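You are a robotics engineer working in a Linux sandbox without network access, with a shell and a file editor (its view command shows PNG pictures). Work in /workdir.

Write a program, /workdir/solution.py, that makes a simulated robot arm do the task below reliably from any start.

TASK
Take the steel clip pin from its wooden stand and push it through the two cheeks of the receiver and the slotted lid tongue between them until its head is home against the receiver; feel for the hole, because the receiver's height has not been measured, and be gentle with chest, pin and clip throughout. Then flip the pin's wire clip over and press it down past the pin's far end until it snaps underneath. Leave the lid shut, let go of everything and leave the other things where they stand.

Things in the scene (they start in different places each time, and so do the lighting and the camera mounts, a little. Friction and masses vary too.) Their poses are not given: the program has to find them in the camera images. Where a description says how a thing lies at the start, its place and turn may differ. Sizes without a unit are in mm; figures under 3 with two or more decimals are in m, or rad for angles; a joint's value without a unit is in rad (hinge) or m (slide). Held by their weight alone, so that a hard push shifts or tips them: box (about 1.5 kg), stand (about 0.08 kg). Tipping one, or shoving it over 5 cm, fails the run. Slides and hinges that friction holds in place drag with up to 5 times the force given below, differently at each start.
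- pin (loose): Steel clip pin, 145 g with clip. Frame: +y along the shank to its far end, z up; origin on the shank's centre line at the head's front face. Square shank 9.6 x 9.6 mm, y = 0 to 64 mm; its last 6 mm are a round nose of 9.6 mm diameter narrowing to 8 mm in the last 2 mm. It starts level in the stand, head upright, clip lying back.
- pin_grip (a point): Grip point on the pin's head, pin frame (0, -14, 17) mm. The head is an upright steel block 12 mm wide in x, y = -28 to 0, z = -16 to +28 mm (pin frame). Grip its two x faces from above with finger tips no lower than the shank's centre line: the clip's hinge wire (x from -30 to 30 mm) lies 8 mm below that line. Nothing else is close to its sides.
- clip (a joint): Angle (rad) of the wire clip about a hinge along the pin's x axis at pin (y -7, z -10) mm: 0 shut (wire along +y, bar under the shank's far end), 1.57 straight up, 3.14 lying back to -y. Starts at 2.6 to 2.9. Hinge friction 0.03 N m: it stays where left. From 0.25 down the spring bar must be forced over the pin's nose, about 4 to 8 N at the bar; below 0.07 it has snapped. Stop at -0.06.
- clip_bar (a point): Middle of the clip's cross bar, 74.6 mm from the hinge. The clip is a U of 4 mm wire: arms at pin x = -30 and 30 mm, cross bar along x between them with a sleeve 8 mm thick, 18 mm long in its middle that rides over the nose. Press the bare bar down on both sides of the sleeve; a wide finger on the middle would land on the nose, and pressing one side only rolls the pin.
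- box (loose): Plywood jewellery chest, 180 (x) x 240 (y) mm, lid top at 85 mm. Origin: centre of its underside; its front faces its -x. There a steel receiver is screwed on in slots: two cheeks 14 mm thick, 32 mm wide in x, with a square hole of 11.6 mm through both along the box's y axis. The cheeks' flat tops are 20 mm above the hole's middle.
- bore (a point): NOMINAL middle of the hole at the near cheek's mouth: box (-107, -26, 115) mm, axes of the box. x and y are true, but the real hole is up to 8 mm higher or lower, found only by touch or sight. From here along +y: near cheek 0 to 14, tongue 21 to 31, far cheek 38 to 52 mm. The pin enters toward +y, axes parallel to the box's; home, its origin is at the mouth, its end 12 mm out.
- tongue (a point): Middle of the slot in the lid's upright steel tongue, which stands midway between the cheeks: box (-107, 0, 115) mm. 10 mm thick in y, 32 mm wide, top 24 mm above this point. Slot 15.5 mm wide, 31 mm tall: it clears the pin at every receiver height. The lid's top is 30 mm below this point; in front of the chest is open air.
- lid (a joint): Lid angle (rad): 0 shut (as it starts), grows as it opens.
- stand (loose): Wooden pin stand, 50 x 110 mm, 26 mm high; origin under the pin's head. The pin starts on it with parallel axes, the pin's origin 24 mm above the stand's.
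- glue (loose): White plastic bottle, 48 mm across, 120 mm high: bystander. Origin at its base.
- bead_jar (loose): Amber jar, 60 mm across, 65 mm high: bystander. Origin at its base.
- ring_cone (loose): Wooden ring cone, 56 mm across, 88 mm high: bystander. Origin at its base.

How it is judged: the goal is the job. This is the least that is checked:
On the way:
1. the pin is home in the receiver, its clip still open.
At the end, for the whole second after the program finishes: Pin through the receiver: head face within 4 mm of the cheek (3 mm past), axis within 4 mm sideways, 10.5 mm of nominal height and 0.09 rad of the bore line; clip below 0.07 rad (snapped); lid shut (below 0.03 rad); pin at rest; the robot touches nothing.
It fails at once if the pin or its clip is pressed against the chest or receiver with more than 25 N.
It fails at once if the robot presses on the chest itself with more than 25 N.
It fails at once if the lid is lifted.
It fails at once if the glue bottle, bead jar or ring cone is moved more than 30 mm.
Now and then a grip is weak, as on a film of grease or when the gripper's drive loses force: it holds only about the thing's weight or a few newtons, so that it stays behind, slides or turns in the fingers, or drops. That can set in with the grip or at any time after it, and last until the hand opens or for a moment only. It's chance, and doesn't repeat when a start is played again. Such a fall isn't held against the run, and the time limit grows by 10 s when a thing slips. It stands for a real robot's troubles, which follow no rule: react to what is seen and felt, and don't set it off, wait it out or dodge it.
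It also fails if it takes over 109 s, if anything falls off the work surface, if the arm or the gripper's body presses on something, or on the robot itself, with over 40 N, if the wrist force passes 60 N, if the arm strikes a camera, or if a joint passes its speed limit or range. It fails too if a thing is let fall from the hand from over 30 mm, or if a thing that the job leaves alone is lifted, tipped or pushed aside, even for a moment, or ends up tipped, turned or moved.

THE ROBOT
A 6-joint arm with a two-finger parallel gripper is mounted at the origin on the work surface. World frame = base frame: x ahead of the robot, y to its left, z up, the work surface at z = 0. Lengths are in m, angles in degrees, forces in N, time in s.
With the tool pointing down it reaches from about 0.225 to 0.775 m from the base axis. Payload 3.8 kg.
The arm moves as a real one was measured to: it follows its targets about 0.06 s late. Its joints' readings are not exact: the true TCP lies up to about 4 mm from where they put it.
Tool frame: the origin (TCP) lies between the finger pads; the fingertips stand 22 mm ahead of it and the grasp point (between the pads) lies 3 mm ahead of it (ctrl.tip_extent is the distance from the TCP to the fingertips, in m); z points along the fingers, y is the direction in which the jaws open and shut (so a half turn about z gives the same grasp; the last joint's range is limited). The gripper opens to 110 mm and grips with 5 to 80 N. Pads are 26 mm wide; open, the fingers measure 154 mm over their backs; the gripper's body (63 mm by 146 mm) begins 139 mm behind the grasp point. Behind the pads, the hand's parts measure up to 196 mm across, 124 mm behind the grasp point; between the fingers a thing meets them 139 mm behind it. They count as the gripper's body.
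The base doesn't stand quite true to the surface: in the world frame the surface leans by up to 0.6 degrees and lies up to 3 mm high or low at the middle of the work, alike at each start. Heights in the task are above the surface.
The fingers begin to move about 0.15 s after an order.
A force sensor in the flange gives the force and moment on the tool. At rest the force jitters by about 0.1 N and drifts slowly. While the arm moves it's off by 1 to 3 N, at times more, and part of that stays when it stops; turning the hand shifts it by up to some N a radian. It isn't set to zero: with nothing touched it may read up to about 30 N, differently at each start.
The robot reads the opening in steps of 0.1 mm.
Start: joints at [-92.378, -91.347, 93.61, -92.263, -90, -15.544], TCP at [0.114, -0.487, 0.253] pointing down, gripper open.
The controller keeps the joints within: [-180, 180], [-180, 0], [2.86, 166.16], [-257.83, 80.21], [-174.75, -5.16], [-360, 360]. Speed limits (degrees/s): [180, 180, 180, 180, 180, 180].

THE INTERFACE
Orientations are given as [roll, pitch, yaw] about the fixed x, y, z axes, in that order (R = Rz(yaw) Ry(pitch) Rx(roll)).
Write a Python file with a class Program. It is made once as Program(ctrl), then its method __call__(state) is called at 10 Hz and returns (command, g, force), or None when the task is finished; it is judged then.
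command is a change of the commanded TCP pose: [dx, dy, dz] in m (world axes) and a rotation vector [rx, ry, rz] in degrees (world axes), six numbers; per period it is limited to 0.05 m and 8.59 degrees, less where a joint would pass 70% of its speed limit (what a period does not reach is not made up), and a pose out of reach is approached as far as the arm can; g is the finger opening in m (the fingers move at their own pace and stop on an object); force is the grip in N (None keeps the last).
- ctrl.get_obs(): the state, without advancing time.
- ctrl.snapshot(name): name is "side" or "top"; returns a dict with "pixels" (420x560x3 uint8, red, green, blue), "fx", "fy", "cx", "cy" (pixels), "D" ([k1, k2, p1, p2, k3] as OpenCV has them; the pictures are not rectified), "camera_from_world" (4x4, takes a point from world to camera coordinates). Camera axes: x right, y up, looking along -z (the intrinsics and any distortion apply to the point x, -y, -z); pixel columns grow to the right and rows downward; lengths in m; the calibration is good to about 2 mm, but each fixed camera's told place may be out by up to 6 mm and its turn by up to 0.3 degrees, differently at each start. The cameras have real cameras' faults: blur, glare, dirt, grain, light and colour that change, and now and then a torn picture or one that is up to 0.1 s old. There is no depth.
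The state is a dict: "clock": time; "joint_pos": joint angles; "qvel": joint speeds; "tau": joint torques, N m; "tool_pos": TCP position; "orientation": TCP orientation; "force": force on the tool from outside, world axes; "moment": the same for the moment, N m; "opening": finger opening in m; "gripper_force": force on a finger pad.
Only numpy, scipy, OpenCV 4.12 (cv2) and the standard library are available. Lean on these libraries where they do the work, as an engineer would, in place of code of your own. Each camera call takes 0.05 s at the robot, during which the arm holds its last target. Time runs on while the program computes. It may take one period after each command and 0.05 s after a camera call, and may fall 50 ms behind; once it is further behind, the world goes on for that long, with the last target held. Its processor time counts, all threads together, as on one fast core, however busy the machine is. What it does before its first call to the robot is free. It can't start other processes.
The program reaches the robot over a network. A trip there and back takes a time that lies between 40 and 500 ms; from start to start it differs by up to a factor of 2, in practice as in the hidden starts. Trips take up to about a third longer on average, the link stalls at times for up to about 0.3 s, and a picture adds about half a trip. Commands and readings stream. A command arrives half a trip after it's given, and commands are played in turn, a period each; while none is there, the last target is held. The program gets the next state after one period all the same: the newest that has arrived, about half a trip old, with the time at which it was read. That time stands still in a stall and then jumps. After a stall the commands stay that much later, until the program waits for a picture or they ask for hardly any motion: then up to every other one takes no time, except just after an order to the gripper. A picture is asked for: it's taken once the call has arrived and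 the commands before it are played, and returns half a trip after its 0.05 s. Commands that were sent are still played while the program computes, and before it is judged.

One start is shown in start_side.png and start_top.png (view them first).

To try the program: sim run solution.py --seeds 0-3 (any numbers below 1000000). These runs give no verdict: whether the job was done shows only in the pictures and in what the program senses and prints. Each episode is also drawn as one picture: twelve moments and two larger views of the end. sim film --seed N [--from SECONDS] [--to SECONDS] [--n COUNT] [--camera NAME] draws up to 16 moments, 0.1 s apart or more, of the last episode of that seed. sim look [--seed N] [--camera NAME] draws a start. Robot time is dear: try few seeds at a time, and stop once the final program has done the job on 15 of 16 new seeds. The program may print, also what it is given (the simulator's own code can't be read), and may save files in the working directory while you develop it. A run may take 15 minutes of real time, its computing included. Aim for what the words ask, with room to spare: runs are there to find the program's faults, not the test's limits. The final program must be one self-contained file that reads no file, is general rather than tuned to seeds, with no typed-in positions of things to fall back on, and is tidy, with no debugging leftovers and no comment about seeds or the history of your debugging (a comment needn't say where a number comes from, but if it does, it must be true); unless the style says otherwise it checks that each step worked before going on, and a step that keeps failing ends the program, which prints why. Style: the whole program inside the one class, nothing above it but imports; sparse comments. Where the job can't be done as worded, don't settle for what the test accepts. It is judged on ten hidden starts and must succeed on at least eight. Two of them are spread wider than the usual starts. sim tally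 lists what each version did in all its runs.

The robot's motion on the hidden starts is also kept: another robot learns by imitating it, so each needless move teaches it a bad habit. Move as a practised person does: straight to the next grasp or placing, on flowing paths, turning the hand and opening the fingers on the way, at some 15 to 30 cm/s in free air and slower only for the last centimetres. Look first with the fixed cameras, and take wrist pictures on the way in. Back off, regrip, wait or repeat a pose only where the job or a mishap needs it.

View /workdir/start_side.png

View /workdir/start_top.png

```bash
cd /workdir; ls -la; sim --help; sim run --help; sim look --help; sim film --help; nproc; python3 -c "import cv2,scipy,numpy;print(cv2.__version__,scipy.__version__,numpy.__version__)"; pip list 2>/dev/null
```

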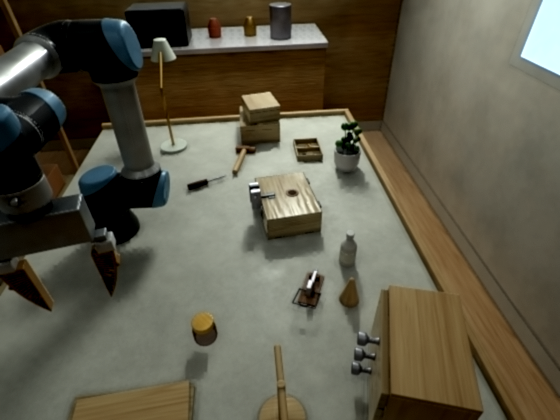

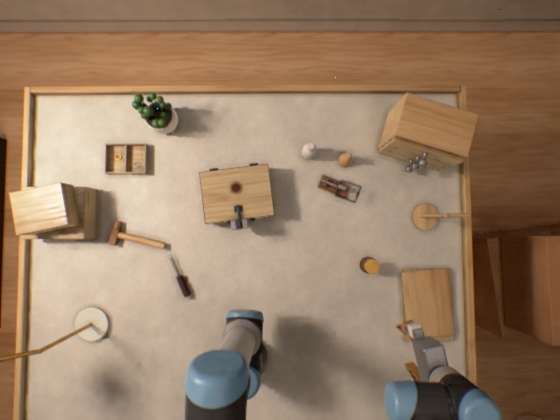

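```text
total 532
drwxr-xr-x  3 agent agent   4096 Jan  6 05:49 .
drwxr-xr-x 23 root  root    4096 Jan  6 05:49 ..
drwxr-xr-x  2 agent agent   4096 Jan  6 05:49 pics
-rw-r--r--  1 agent agent 273369 Jan  1  1970 start_side.png
-rw-r--r--  1 agent agent 256786 Jan  1  1970 start_top.png
usage: sim [-h] {run,look,film,tally} ...

positional arguments:
  {run,look,film,tally}

options:
  -h, --help            show this help message and exit
usage: sim run [-h] [--seeds SEEDS] [--film] program

positional arguments:
  program

options:
  -h, --help     show this help message and exit
  --seeds SEEDS
  --film
usage: sim look [-h] [--seed SEED] [--camera CAMERA]

options:
  -h, --help       show this help message and exit
  --seed SEED
  --camera CAMERA
usage: sim film [-h] [--seed SEED] [--from START] [--to STOP] [--n N]
                [--camera CAMERA]

options:
  -h, --help       show this help message and exit
  --seed SEED
  --from START
  --to STOP
  --n N
  --camera CAMERA
4
4.12.0 1.16.1 2.3.5
```

```bash
cd /workdir; mkdir -p d; cat > grab.py <<'E'
import numpy as np, pickle, time, os
class Program:
    def __init__(s,ctrl):
        s.c=ctrl; s.n=0
    def __call__(s,st):
        out={'st':st,'side':[],'top':[]}
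        for i in range(3):
            for n in('side','top'):
                out[n].append(s.c.snapshot(n))
        out['st2']=s.c.get_obs()
        k=len(os.listdir('d'))
        print(k,st,out['st2']['clock'],[a for a in dir(s.c) if a[0]!='_'],s.c.tip_extent)
        print({a:b for a,b in out['top'][0].items() if a!='pixels'})
        print({a:b for a,b in out['side'][0].items() if a!='pixels'})
        pickle.dump(out,open('d/g%d.pkl'%k,'wb'))
        return None
E
time sim run grab.py --seeds 0-1; ls d pics; sim look --seed 2
```

```text
seed 0: ran (3.09 s)
  peaks (forces smoothed over 0.04 s; joint_speed as a share of its limit): {'wrist_N': 0.05, 'joint_speed': 0.0}
  printed:
    1 {'clock': 0.0, 'joint_pos': array([-92.37981877, -91.34780719,  93.61328232, -92.26293538,
           -90.00021046, -15.54824109]), 'qvel': array([ 0.09409459, -0.03124314, -0.1424786 , -0.09858116, -0.1084229 ,
           -0.03515087]), 'tau': array([-1.12222229e-01, -2.32334573e+01, -2.45712607e+01, -2.83162334e+00,
           -9.41711374e-03,  5.61038463e-03]), 'tool_pos': array([ 0.11388199, -0.48683151,  0.25308234]), 'orientation': array([ 1.79999522e+02, -2.50321031e-03,  1.03168422e+02]), 'force': array([  9.54891354,  18.48217035, -30.96587343]), 'moment': array([ 0.61570196, -0.62127738, -0.17992978]), 'gripper_force': 0.0, 'opening': 0.11055799999999999} 1.7083 ['PlanningError', 'get_obs', 'snapshot', 'tip_extent'] 0.022
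    {'fx': 342.6325, 'fy': 342.23875, 'cx': 279.8675, 'cy': 208.63375, 'D': array([-0.05389,  0.05909, -0.00084,  0.00067, -0.01916]), 'camera_from_world': array([[-0.00737   , -0.99996467,  0.00404361, -0.11115091],
           [ 0.99600179, -0.00698065,  0.08906014, -0.55519178],
           [-0.08902876,  0.00468381,  0.99601804, -1.18211732],
           [ 0.        ,  0.        ,  0.        ,  1.        ]])}
    {'fx': 372.89000000000004, 'fy': 372.89000000000004, 'cx': 279.5, 'cy': 209.5, 'D': array([-0.05,  0.06,  0.  ,  0.  ,  0.  ]), 'camera_from_world': array([[ 0.99640565, -0.08364103,  0.01341463, -0.55839514],
           [ 0.04273992,  0.63311253,  0.77287892, -0.02184221],
           [-0.07313736, -0.76952759,  0.63441171, -1.24234058],
           [ 0.        ,  0.        ,  0.        ,  1.        ]])}
seed 1: ran (2.58 s)
  peaks (forces smoothed over 0.04 s; joint_speed as a share of its limit): {'wrist_N': 0.05, 'joint_speed': 0.0}
  printed:
    0 {'clock': 0.0, 'joint_pos': array([-92.37775613, -91.34574455,  93.61053212, -92.26499803,
           -89.99952291, -15.54342825]), 'qvel': array([-0.01967608,  0.04895725, -0.11821328, -0.03695593,  0.20816538,
            0.1084016 ]), 'tau': array([-1.09180333e-01, -2.32518517e+01, -2.45643181e+01, -2.82954017e+00,
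            6.08371107e-03,  1.30621978e-02]), 'tool_pos': array([ 0.11390206, -0.48685835,  0.2530922 ]), 'orientation': array([1.79999597e+02, 3.30607399e-04, 1.03165672e+02]), 'force': array([  2.78798447, -17.52750406,  -7.9824846 ]), 'moment': array([-0.21349142,  0.00209861, -0.064764  ]), 'gripper_force': 0.0, 'opening': 0.11055799999999999} 1.225 ['PlanningError', 'get_obs', 'snapshot', 'tip_extent'] 0.022
    {'fx': 342.6325, 'fy': 342.23875, 'cx': 279.8675, 'cy': 208.63375, 'D': array([-0.05389,  0.05909, -0.00084,  0.00067, -0.01916]), 'camera_from_world': array([[-2.01076225e-02, -9.99797567e-01, -7.13662164e-04,
            -8.93285915e-02],
           [ 9.94911816e-01, -2.00798347e-02,  9.87283096e-02,
            -5.52304646e-01],
           [-9.87226539e-02,  1.27516066e-03,  9.95114170e-01,
            -1.19962581e+00],
           [ 0.00000000e+00,  0.00000000e+00,  0.00000000e+00,
             1.00000000e+00]])}
    {'fx': 372.89000000000004, 'fy': 372.89000000000004, 'cx': 279.5, 'cy': 209.5, 'D': array([-0.05,  0.06,  0.  ,  0.  ,  0.  ]), 'camera_from_world': array([[ 0.99424516, -0.10606981, -0.01502549, -0.55419568],
           [ 0.07976869,  0.63938111,  0.76474097, -0.04644338],
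           [-0.07150891, -0.76153857,  0.64416262, -1.24149355],
           [ 0.        ,  0.        ,  0.        ,  1.        ]])}
2 run
d:
g0.pkl
g1.pkl

pics:
picture: /workdir/pics/look_1.png

real	0m6.358s
user	0m0.033s
sys	0m0.000s
```

```bash
cd /workdir; sed -i "s/k=len(os.listdir('d'))/k=int(abs(st['force'][0])*1e4)/; /print/d" grab.py; rm d/*; for s in 0 1 2 3 4 5 6 7 8 9 10 11; do sim run grab.py --seeds $s >/dev/null; mv d/g*.pkl d/s$s.pkl; done; ls d pics
cat > v.py <<'E'
import pickle,cv2,numpy as np
for n in('top','side'):
    ims=[pickle.load(open(f'd/s{i}.pkl','rb'))[n][0]['pixels'] for i in range(12)]
    cv2.imwrite(f'pics/all_{n}.png',np.vstack([np.hstack(ims[i*3:i*3+3]) for i in range(4)])[...,::-1])
E
python3 v.py
```

View /workdir/pics/all_top.png

View /workdir/pics/all_side.png

View /workdir/pics/look_1.png

```text
d:
s0.pkl
s1.pkl
s10.pkl
s11.pkl
s2.pkl
s3.pkl
s4.pkl
s5.pkl
s6.pkl
s7.pkl
s8.pkl
s9.pkl

pics:
look_1.png
```

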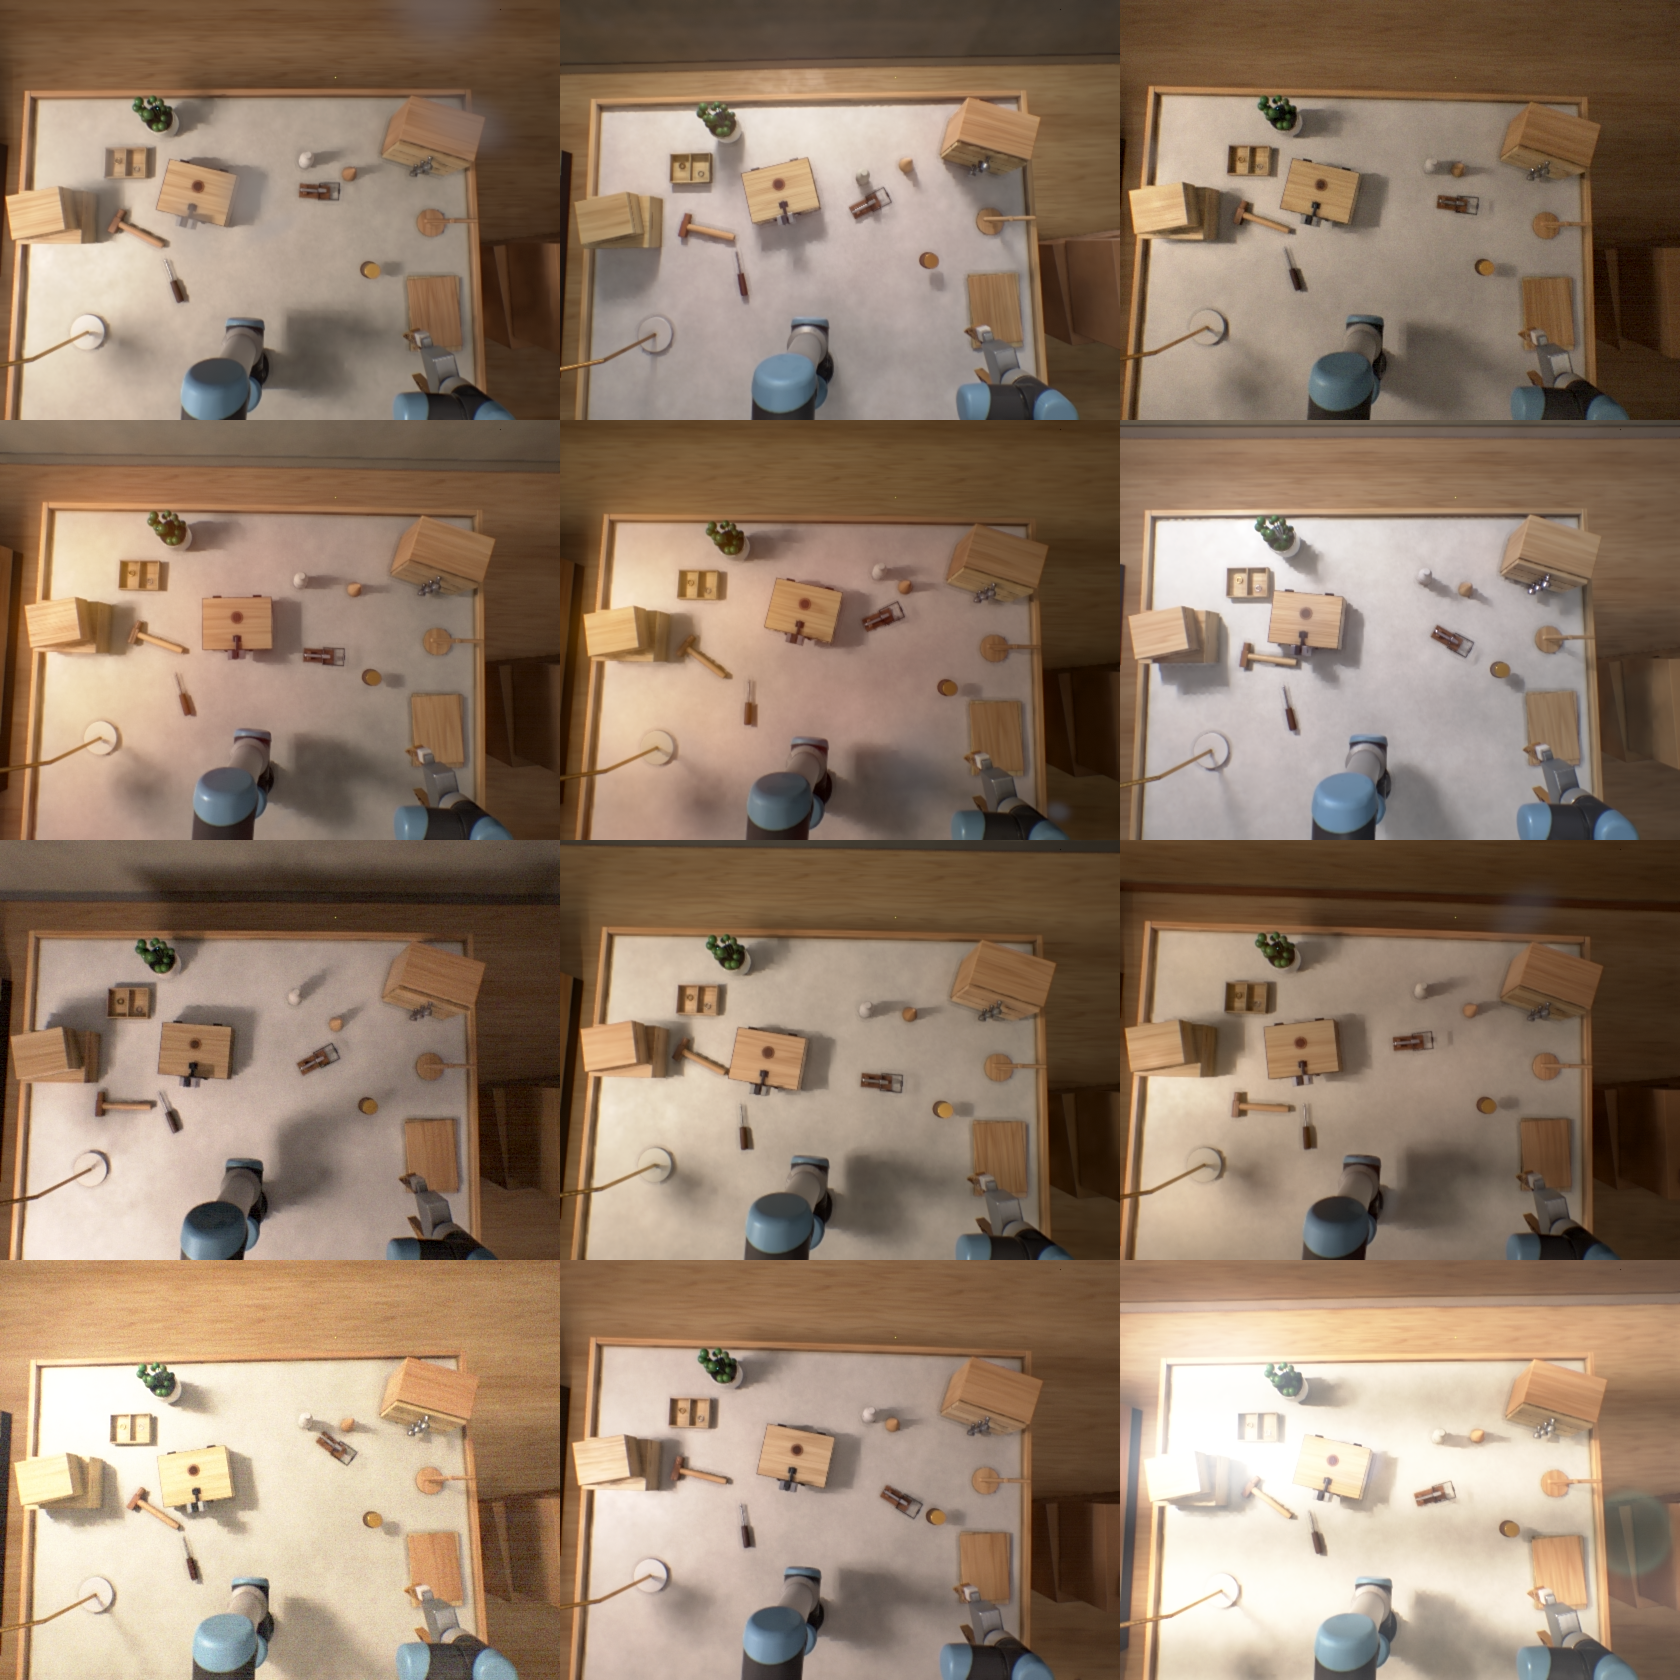

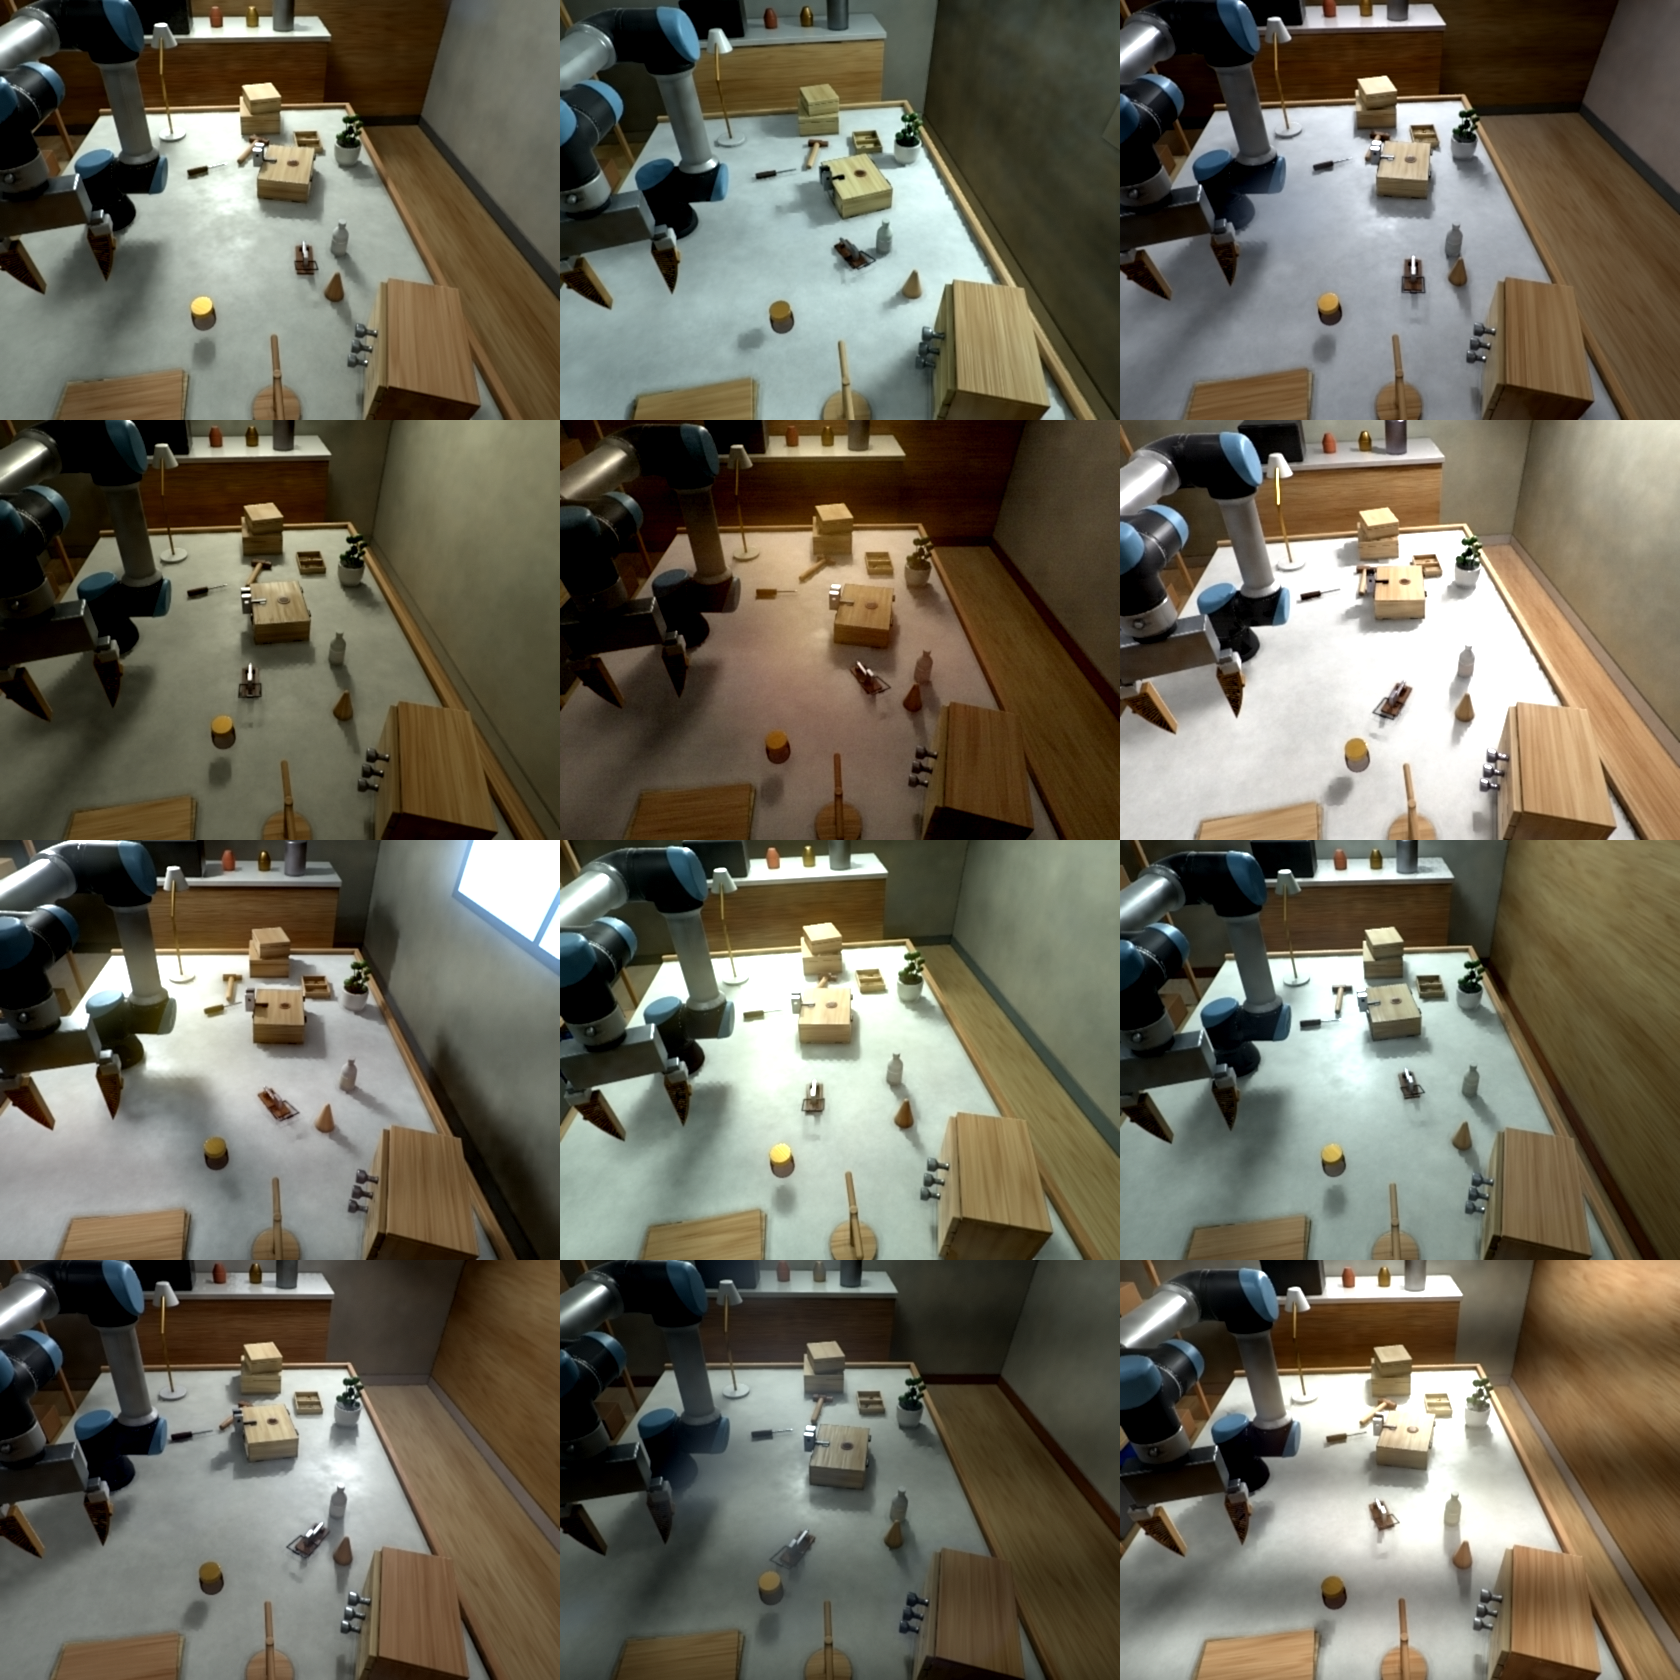

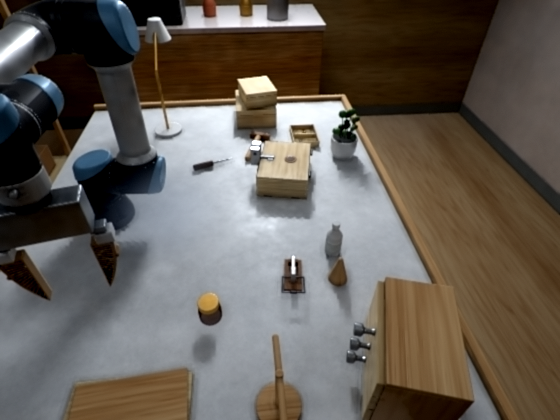

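```bash
cd /workdir; cat > v.py <<'E'
import pickle,cv2,numpy as np
T={0:((197,195),(320,190),(283,172),(305,260)),1:((222,192),(310,205),(297,185),(293,253)),3:((237,205),(323,236),(279,190),(250,262)),5:((187,203),(332,220),(278,170),(275,280)),9:((196,218),(335,188),(268,170),(307,278)),11:((213,208),(315,234),(285,180),(262,255))}
for nm,a,b,r,z in(('box',0,2,50,5),('pin',1,3,31,8)):
  rows=[]
  for s,t in T.items():
    d=pickle.load(open(f'd/s{s}.pkl','rb'));row=[]
    for n,c in(('top',t[a]),('side',t[b])):
        im=np.mean([x['pixels'] for x in d[n]],0).astype(np.uint8)
        row.append(cv2.resize(im[c[1]-r:c[1]+r,c[0]-r:c[0]+r],None,fx=z,fy=z,interpolation=cv2.INTER_CUBIC))
    rows.append(np.hstack(row))
  cv2.imwrite(f'pics/z_{nm}.png',np.vstack([np.hstack(rows[i*2:i*2+2]) for i in range(3)])[...,::-1])
E
python3 v.py
```

View /workdir/pics/z_box.png

View /workdir/pics/z_pin.png

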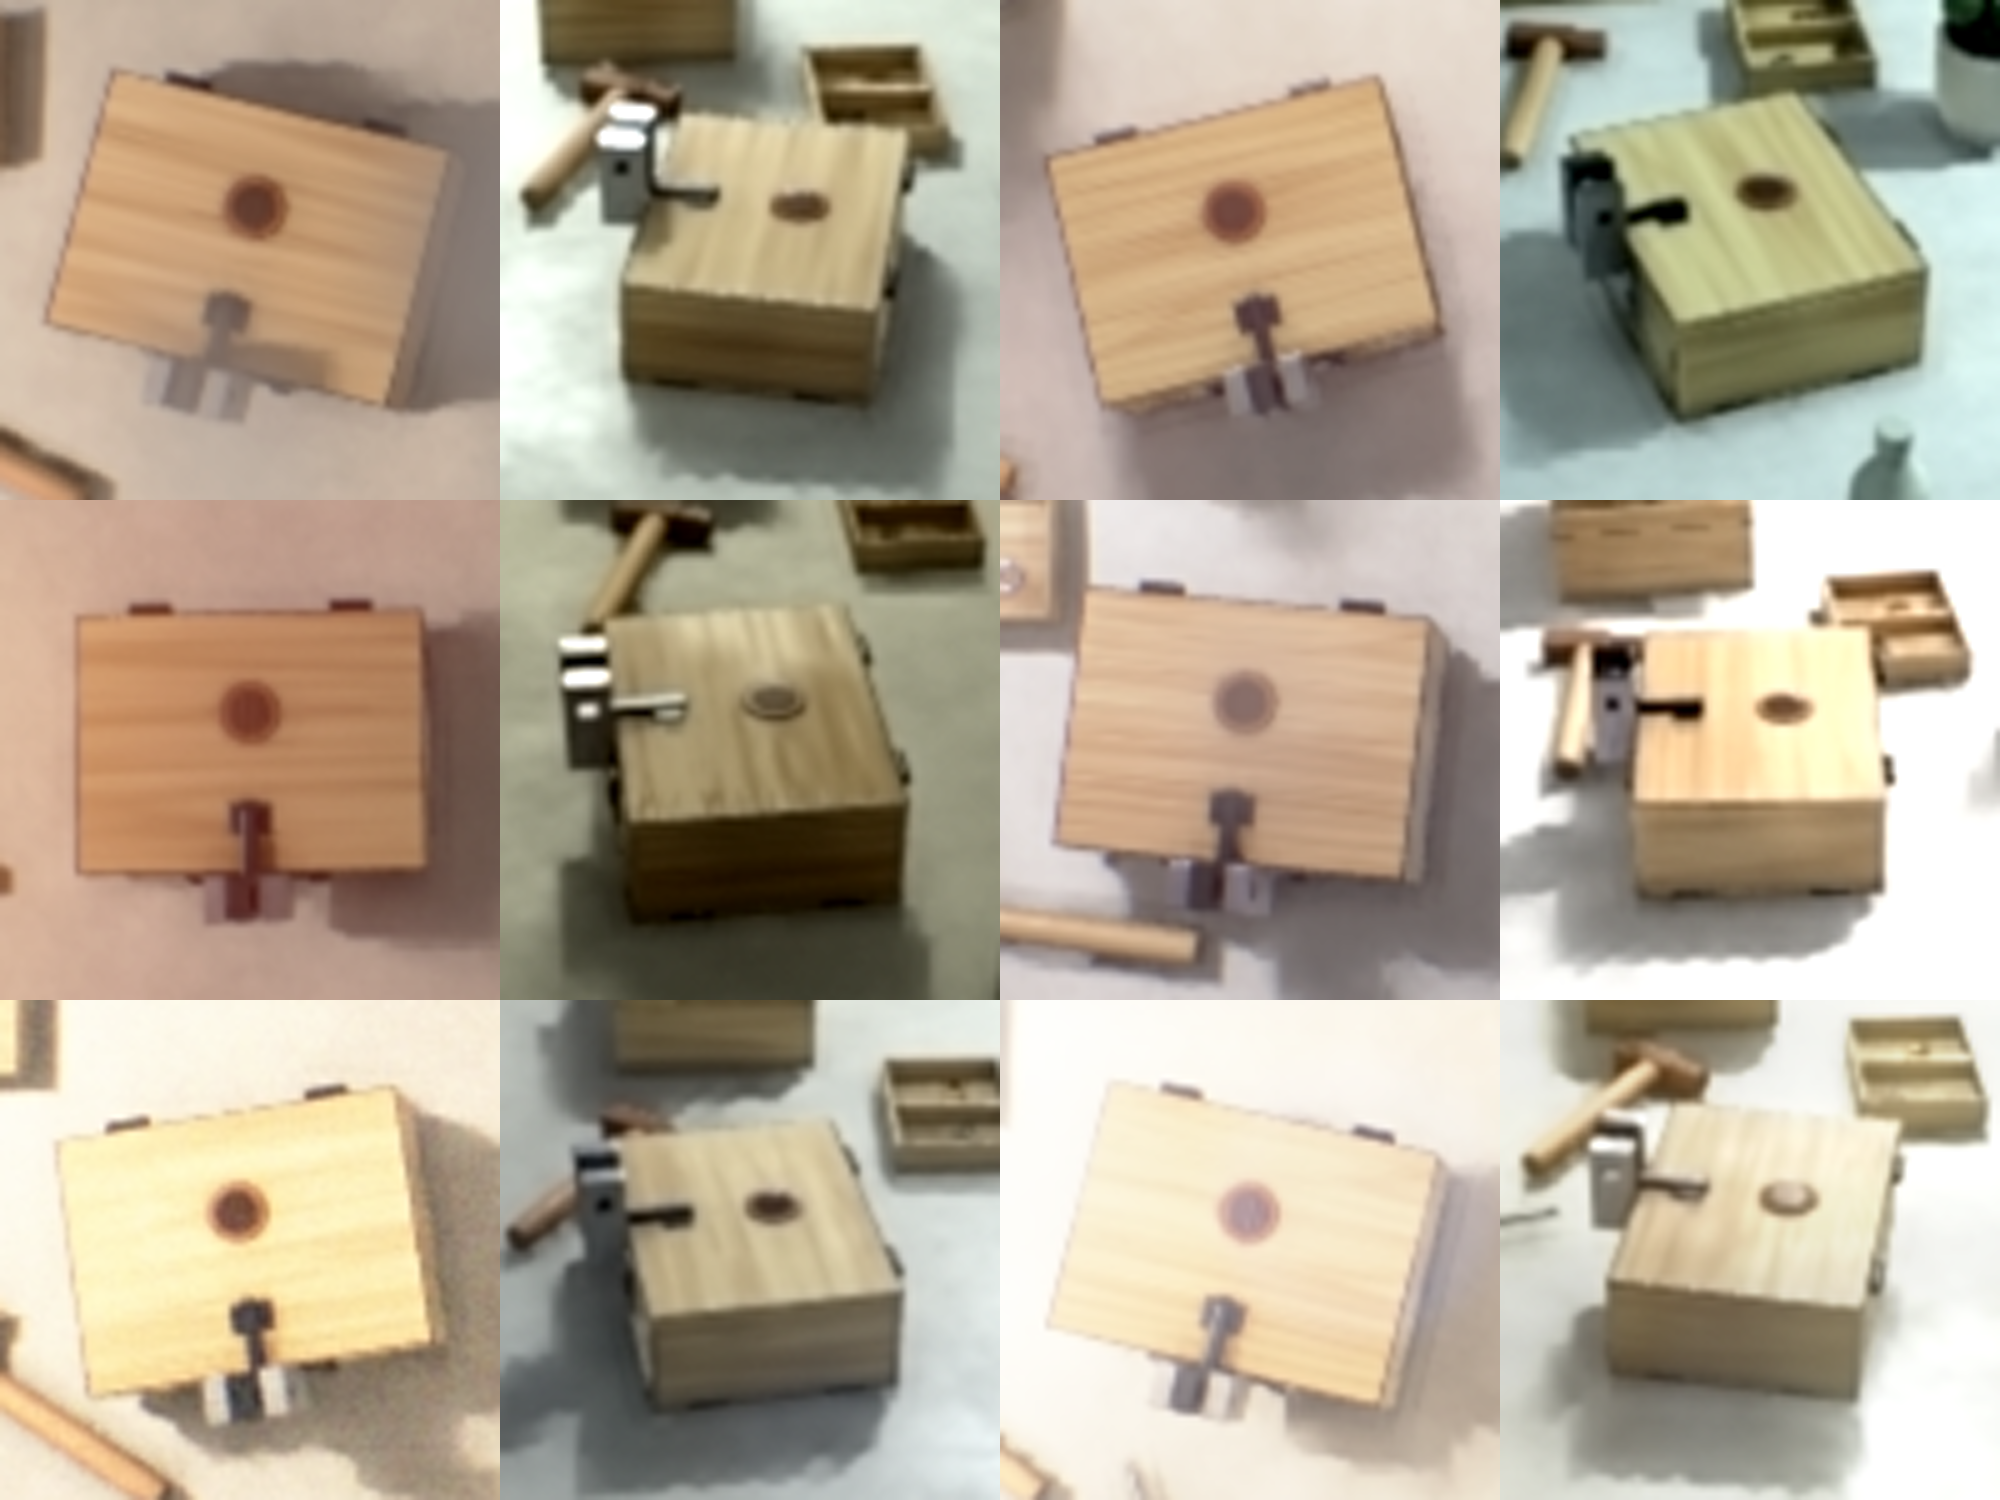

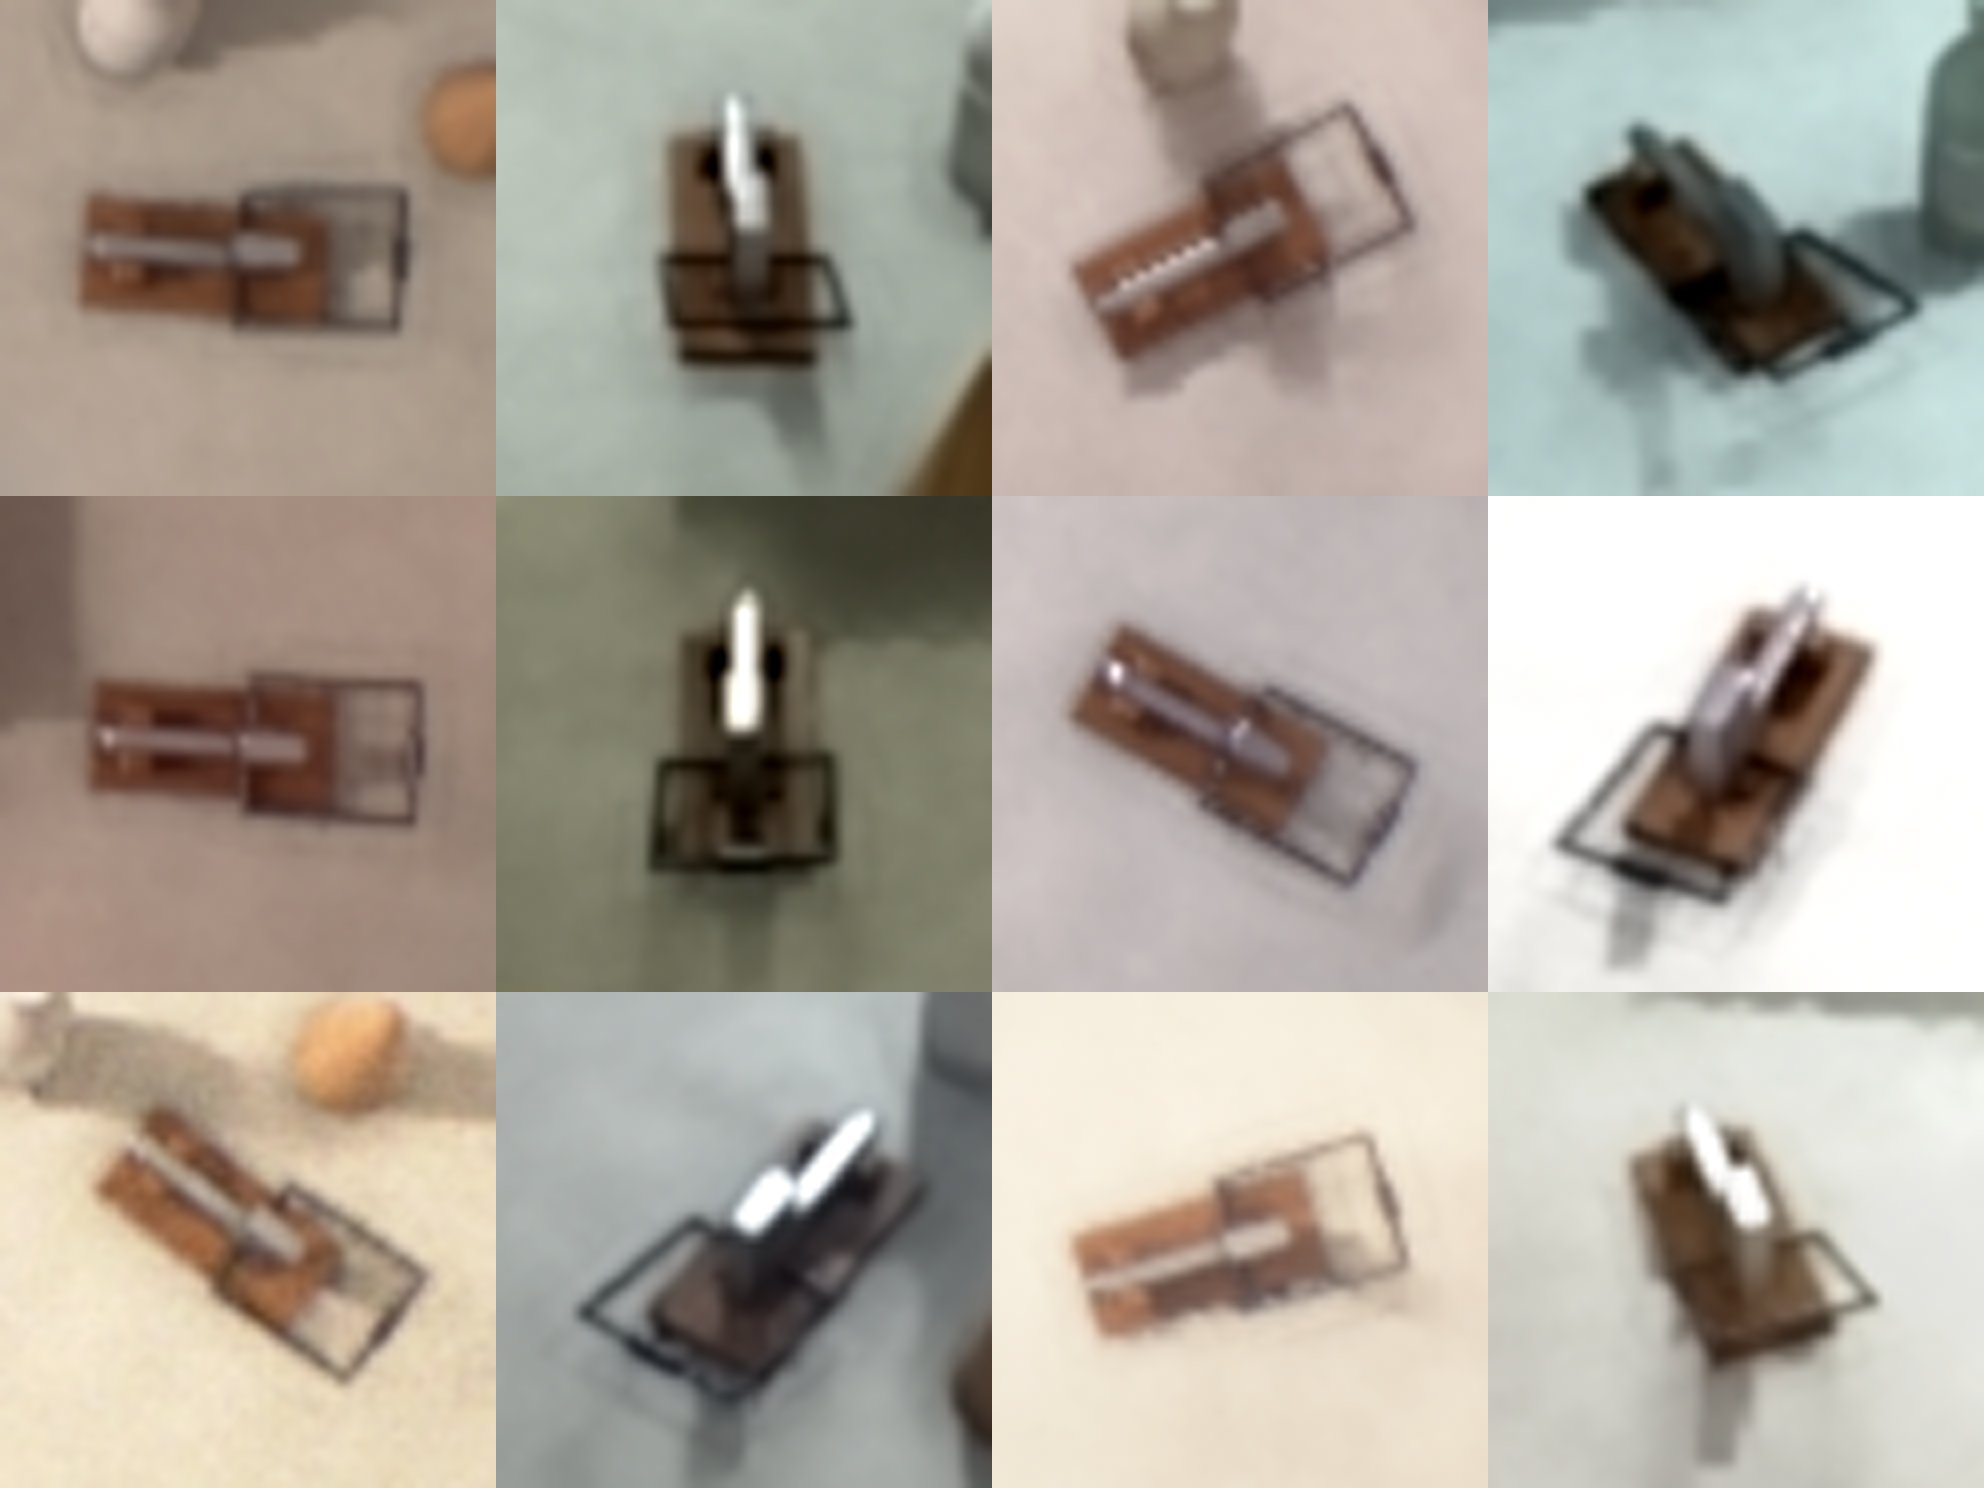

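```bash
cd /workdir; cat > vis0.py <<'E'
import pickle,cv2,numpy as np,time
from scipy.optimize import minimize
from scipy.ndimage import map_coordinates
def proj(c,P):
    T=c['camera_from_world'];q=(P@T[:3,:3].T+T[:3,3])*[1,-1,-1]
    x,y=q[...,0]/q[...,2],q[...,1]/q[...,2];r=x*x+y*y;k1,k2,p1,p2,k3=c['D']
    s=1+r*(k1+r*(k2+r*k3))
    return np.stack([c['fx']*(x*s+2*p1*x*y+p2*(r+2*x*x))+c['cx'],c['fy']*(y*s+p1*(r+2*y*y)+2*p2*x*y)+c['cy']],-1)
def Rz(a): return np.array([[np.cos(a),-np.sin(a),0],[np.sin(a),np.cos(a),0],[0,0,1]])
def ortho(c,xs,ys,z,pose=(0,0,0),im=None):
    X,Y=np.meshgrid(xs,ys);P=np.stack([X,Y,X*0+z],-1)@Rz(pose[2]).T+[pose[0],pose[1],0]
    return cv2.remap(c['pixels'] if im is None else im,proj(c,P).astype('f4'),None,cv2.INTER_CUBIC,borderMode=cv2.BORDER_REPLICATE)
def find(c,z,rects,half,yaws,step=.004):
    xs,ys=np.arange(.12,.92,step),np.arange(-.68,.6,step)
    L=np.log(ortho(c,xs,ys,z).astype('f4')+10)
    ch=[L.mean(2),L[...,0]-L[...,2]]
    g=np.arange(-half,half+1e-6,step/2);X,Y=np.meshgrid(g,g);best=[]
    for a in yaws:
        u,v=np.cos(a)*X+np.sin(a)*Y,-np.sin(a)*X+np.cos(a)*Y
        t=np.zeros(X.shape+(2,),'f4')
        for x0,x1,y0,y1,val in rects: t[(u>x0)&(u<x1)&(v>y0)&(v<y1)]=val
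        t=cv2.GaussianBlur(t,(0,0),1.2)[::2,::2]
        s=sum(cv2.matchTemplate(ch[i],np.ascontiguousarray(t[...,i]),cv2.TM_CCOEFF_NORMED) for i in(0,1))/2
        _,m,_,(i,j)=cv2.minMaxLoc(s);best.append((m,xs[i]+half,ys[j]+half,a))
    return max(best)
if __name__=='__main__':
  B=[];S=[]
  for s in range(12):
    d=pickle.load(open(f'd/s{s}.pkl','rb'));c=d['top'][0]
    b=find(c,.085,[(-.09,.09,-.12,.12,(0,1)),(0,.04,-.02,.02,(-1,1)),(-.123,-.04,-.01,.01,(-1,0))],.144,np.radians(np.arange(-45,46,5)))
    p=find(c,.01,[(-.025,.025,-.055,.055,(-1,1)),(-.005,.005,-.045,.05,(-.3,.2))],.072,np.radians(np.arange(-60,61,6)))
    print(s,np.round(b,3),np.round(p,3),round(d['st2']['clock'],2))
    g=np.arange(-.15,.15,.001);B.append(ortho(c,g,g,.085,b[1:]))
    g=np.arange(-.12,.12,.0008);S.append(ortho(c,g,g,.01,p[1:]))
  A=B+S
  cv2.imwrite('pics/o.png',np.vstack([np.hstack([a[:300,:300][::-1] for a in A[i*6:i*6+6]]) for i in range(4)])[...,::-1])
E
python3 vis0.py
```

View /workdir/pics/o.png

```text
0 [ 0.656  0.612  0.168 -0.262] [ 0.89   0.62  -0.24  -0.105] 1.71
1 [0.716 0.616 0.104 0.175] [ 0.838  0.56  -0.192  0.419] 1.23
2 [ 0.708  0.608  0.164 -0.262] [ 0.896  0.584 -0.304 -0.105] 1.25
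3 [0.674 0.544 0.06  0.   ] [ 0.891  0.44  -0.232  0.   ] 1.44
4 [ 0.661  0.616  0.032 -0.262] [ 0.86   0.592 -0.228  0.419] 1.99
5 [ 0.588  0.572  0.208 -0.175] [ 0.895  0.508 -0.28  -0.524] 1.62
6 [ 0.663  0.544  0.172 -0.087] [ 0.882  0.508 -0.236  0.419] 1.87
7 [ 0.695  0.504  0.156 -0.175] [ 0.912  0.44  -0.22  -0.105] 1.37
8 [0.584 0.536 0.212 0.087] [ 0.909  0.576 -0.152  0.105] 1.35
9 [0.483 0.536 0.188 0.087] [ 0.731  0.644 -0.3   -0.733] 1.32
10 [ 0.744  0.568  0.036 -0.175] [ 0.887  0.428 -0.324 -0.524] 1.5
11 [ 0.459  0.556  0.144 -0.262] [ 0.892  0.452 -0.2    0.314] 1.65
```

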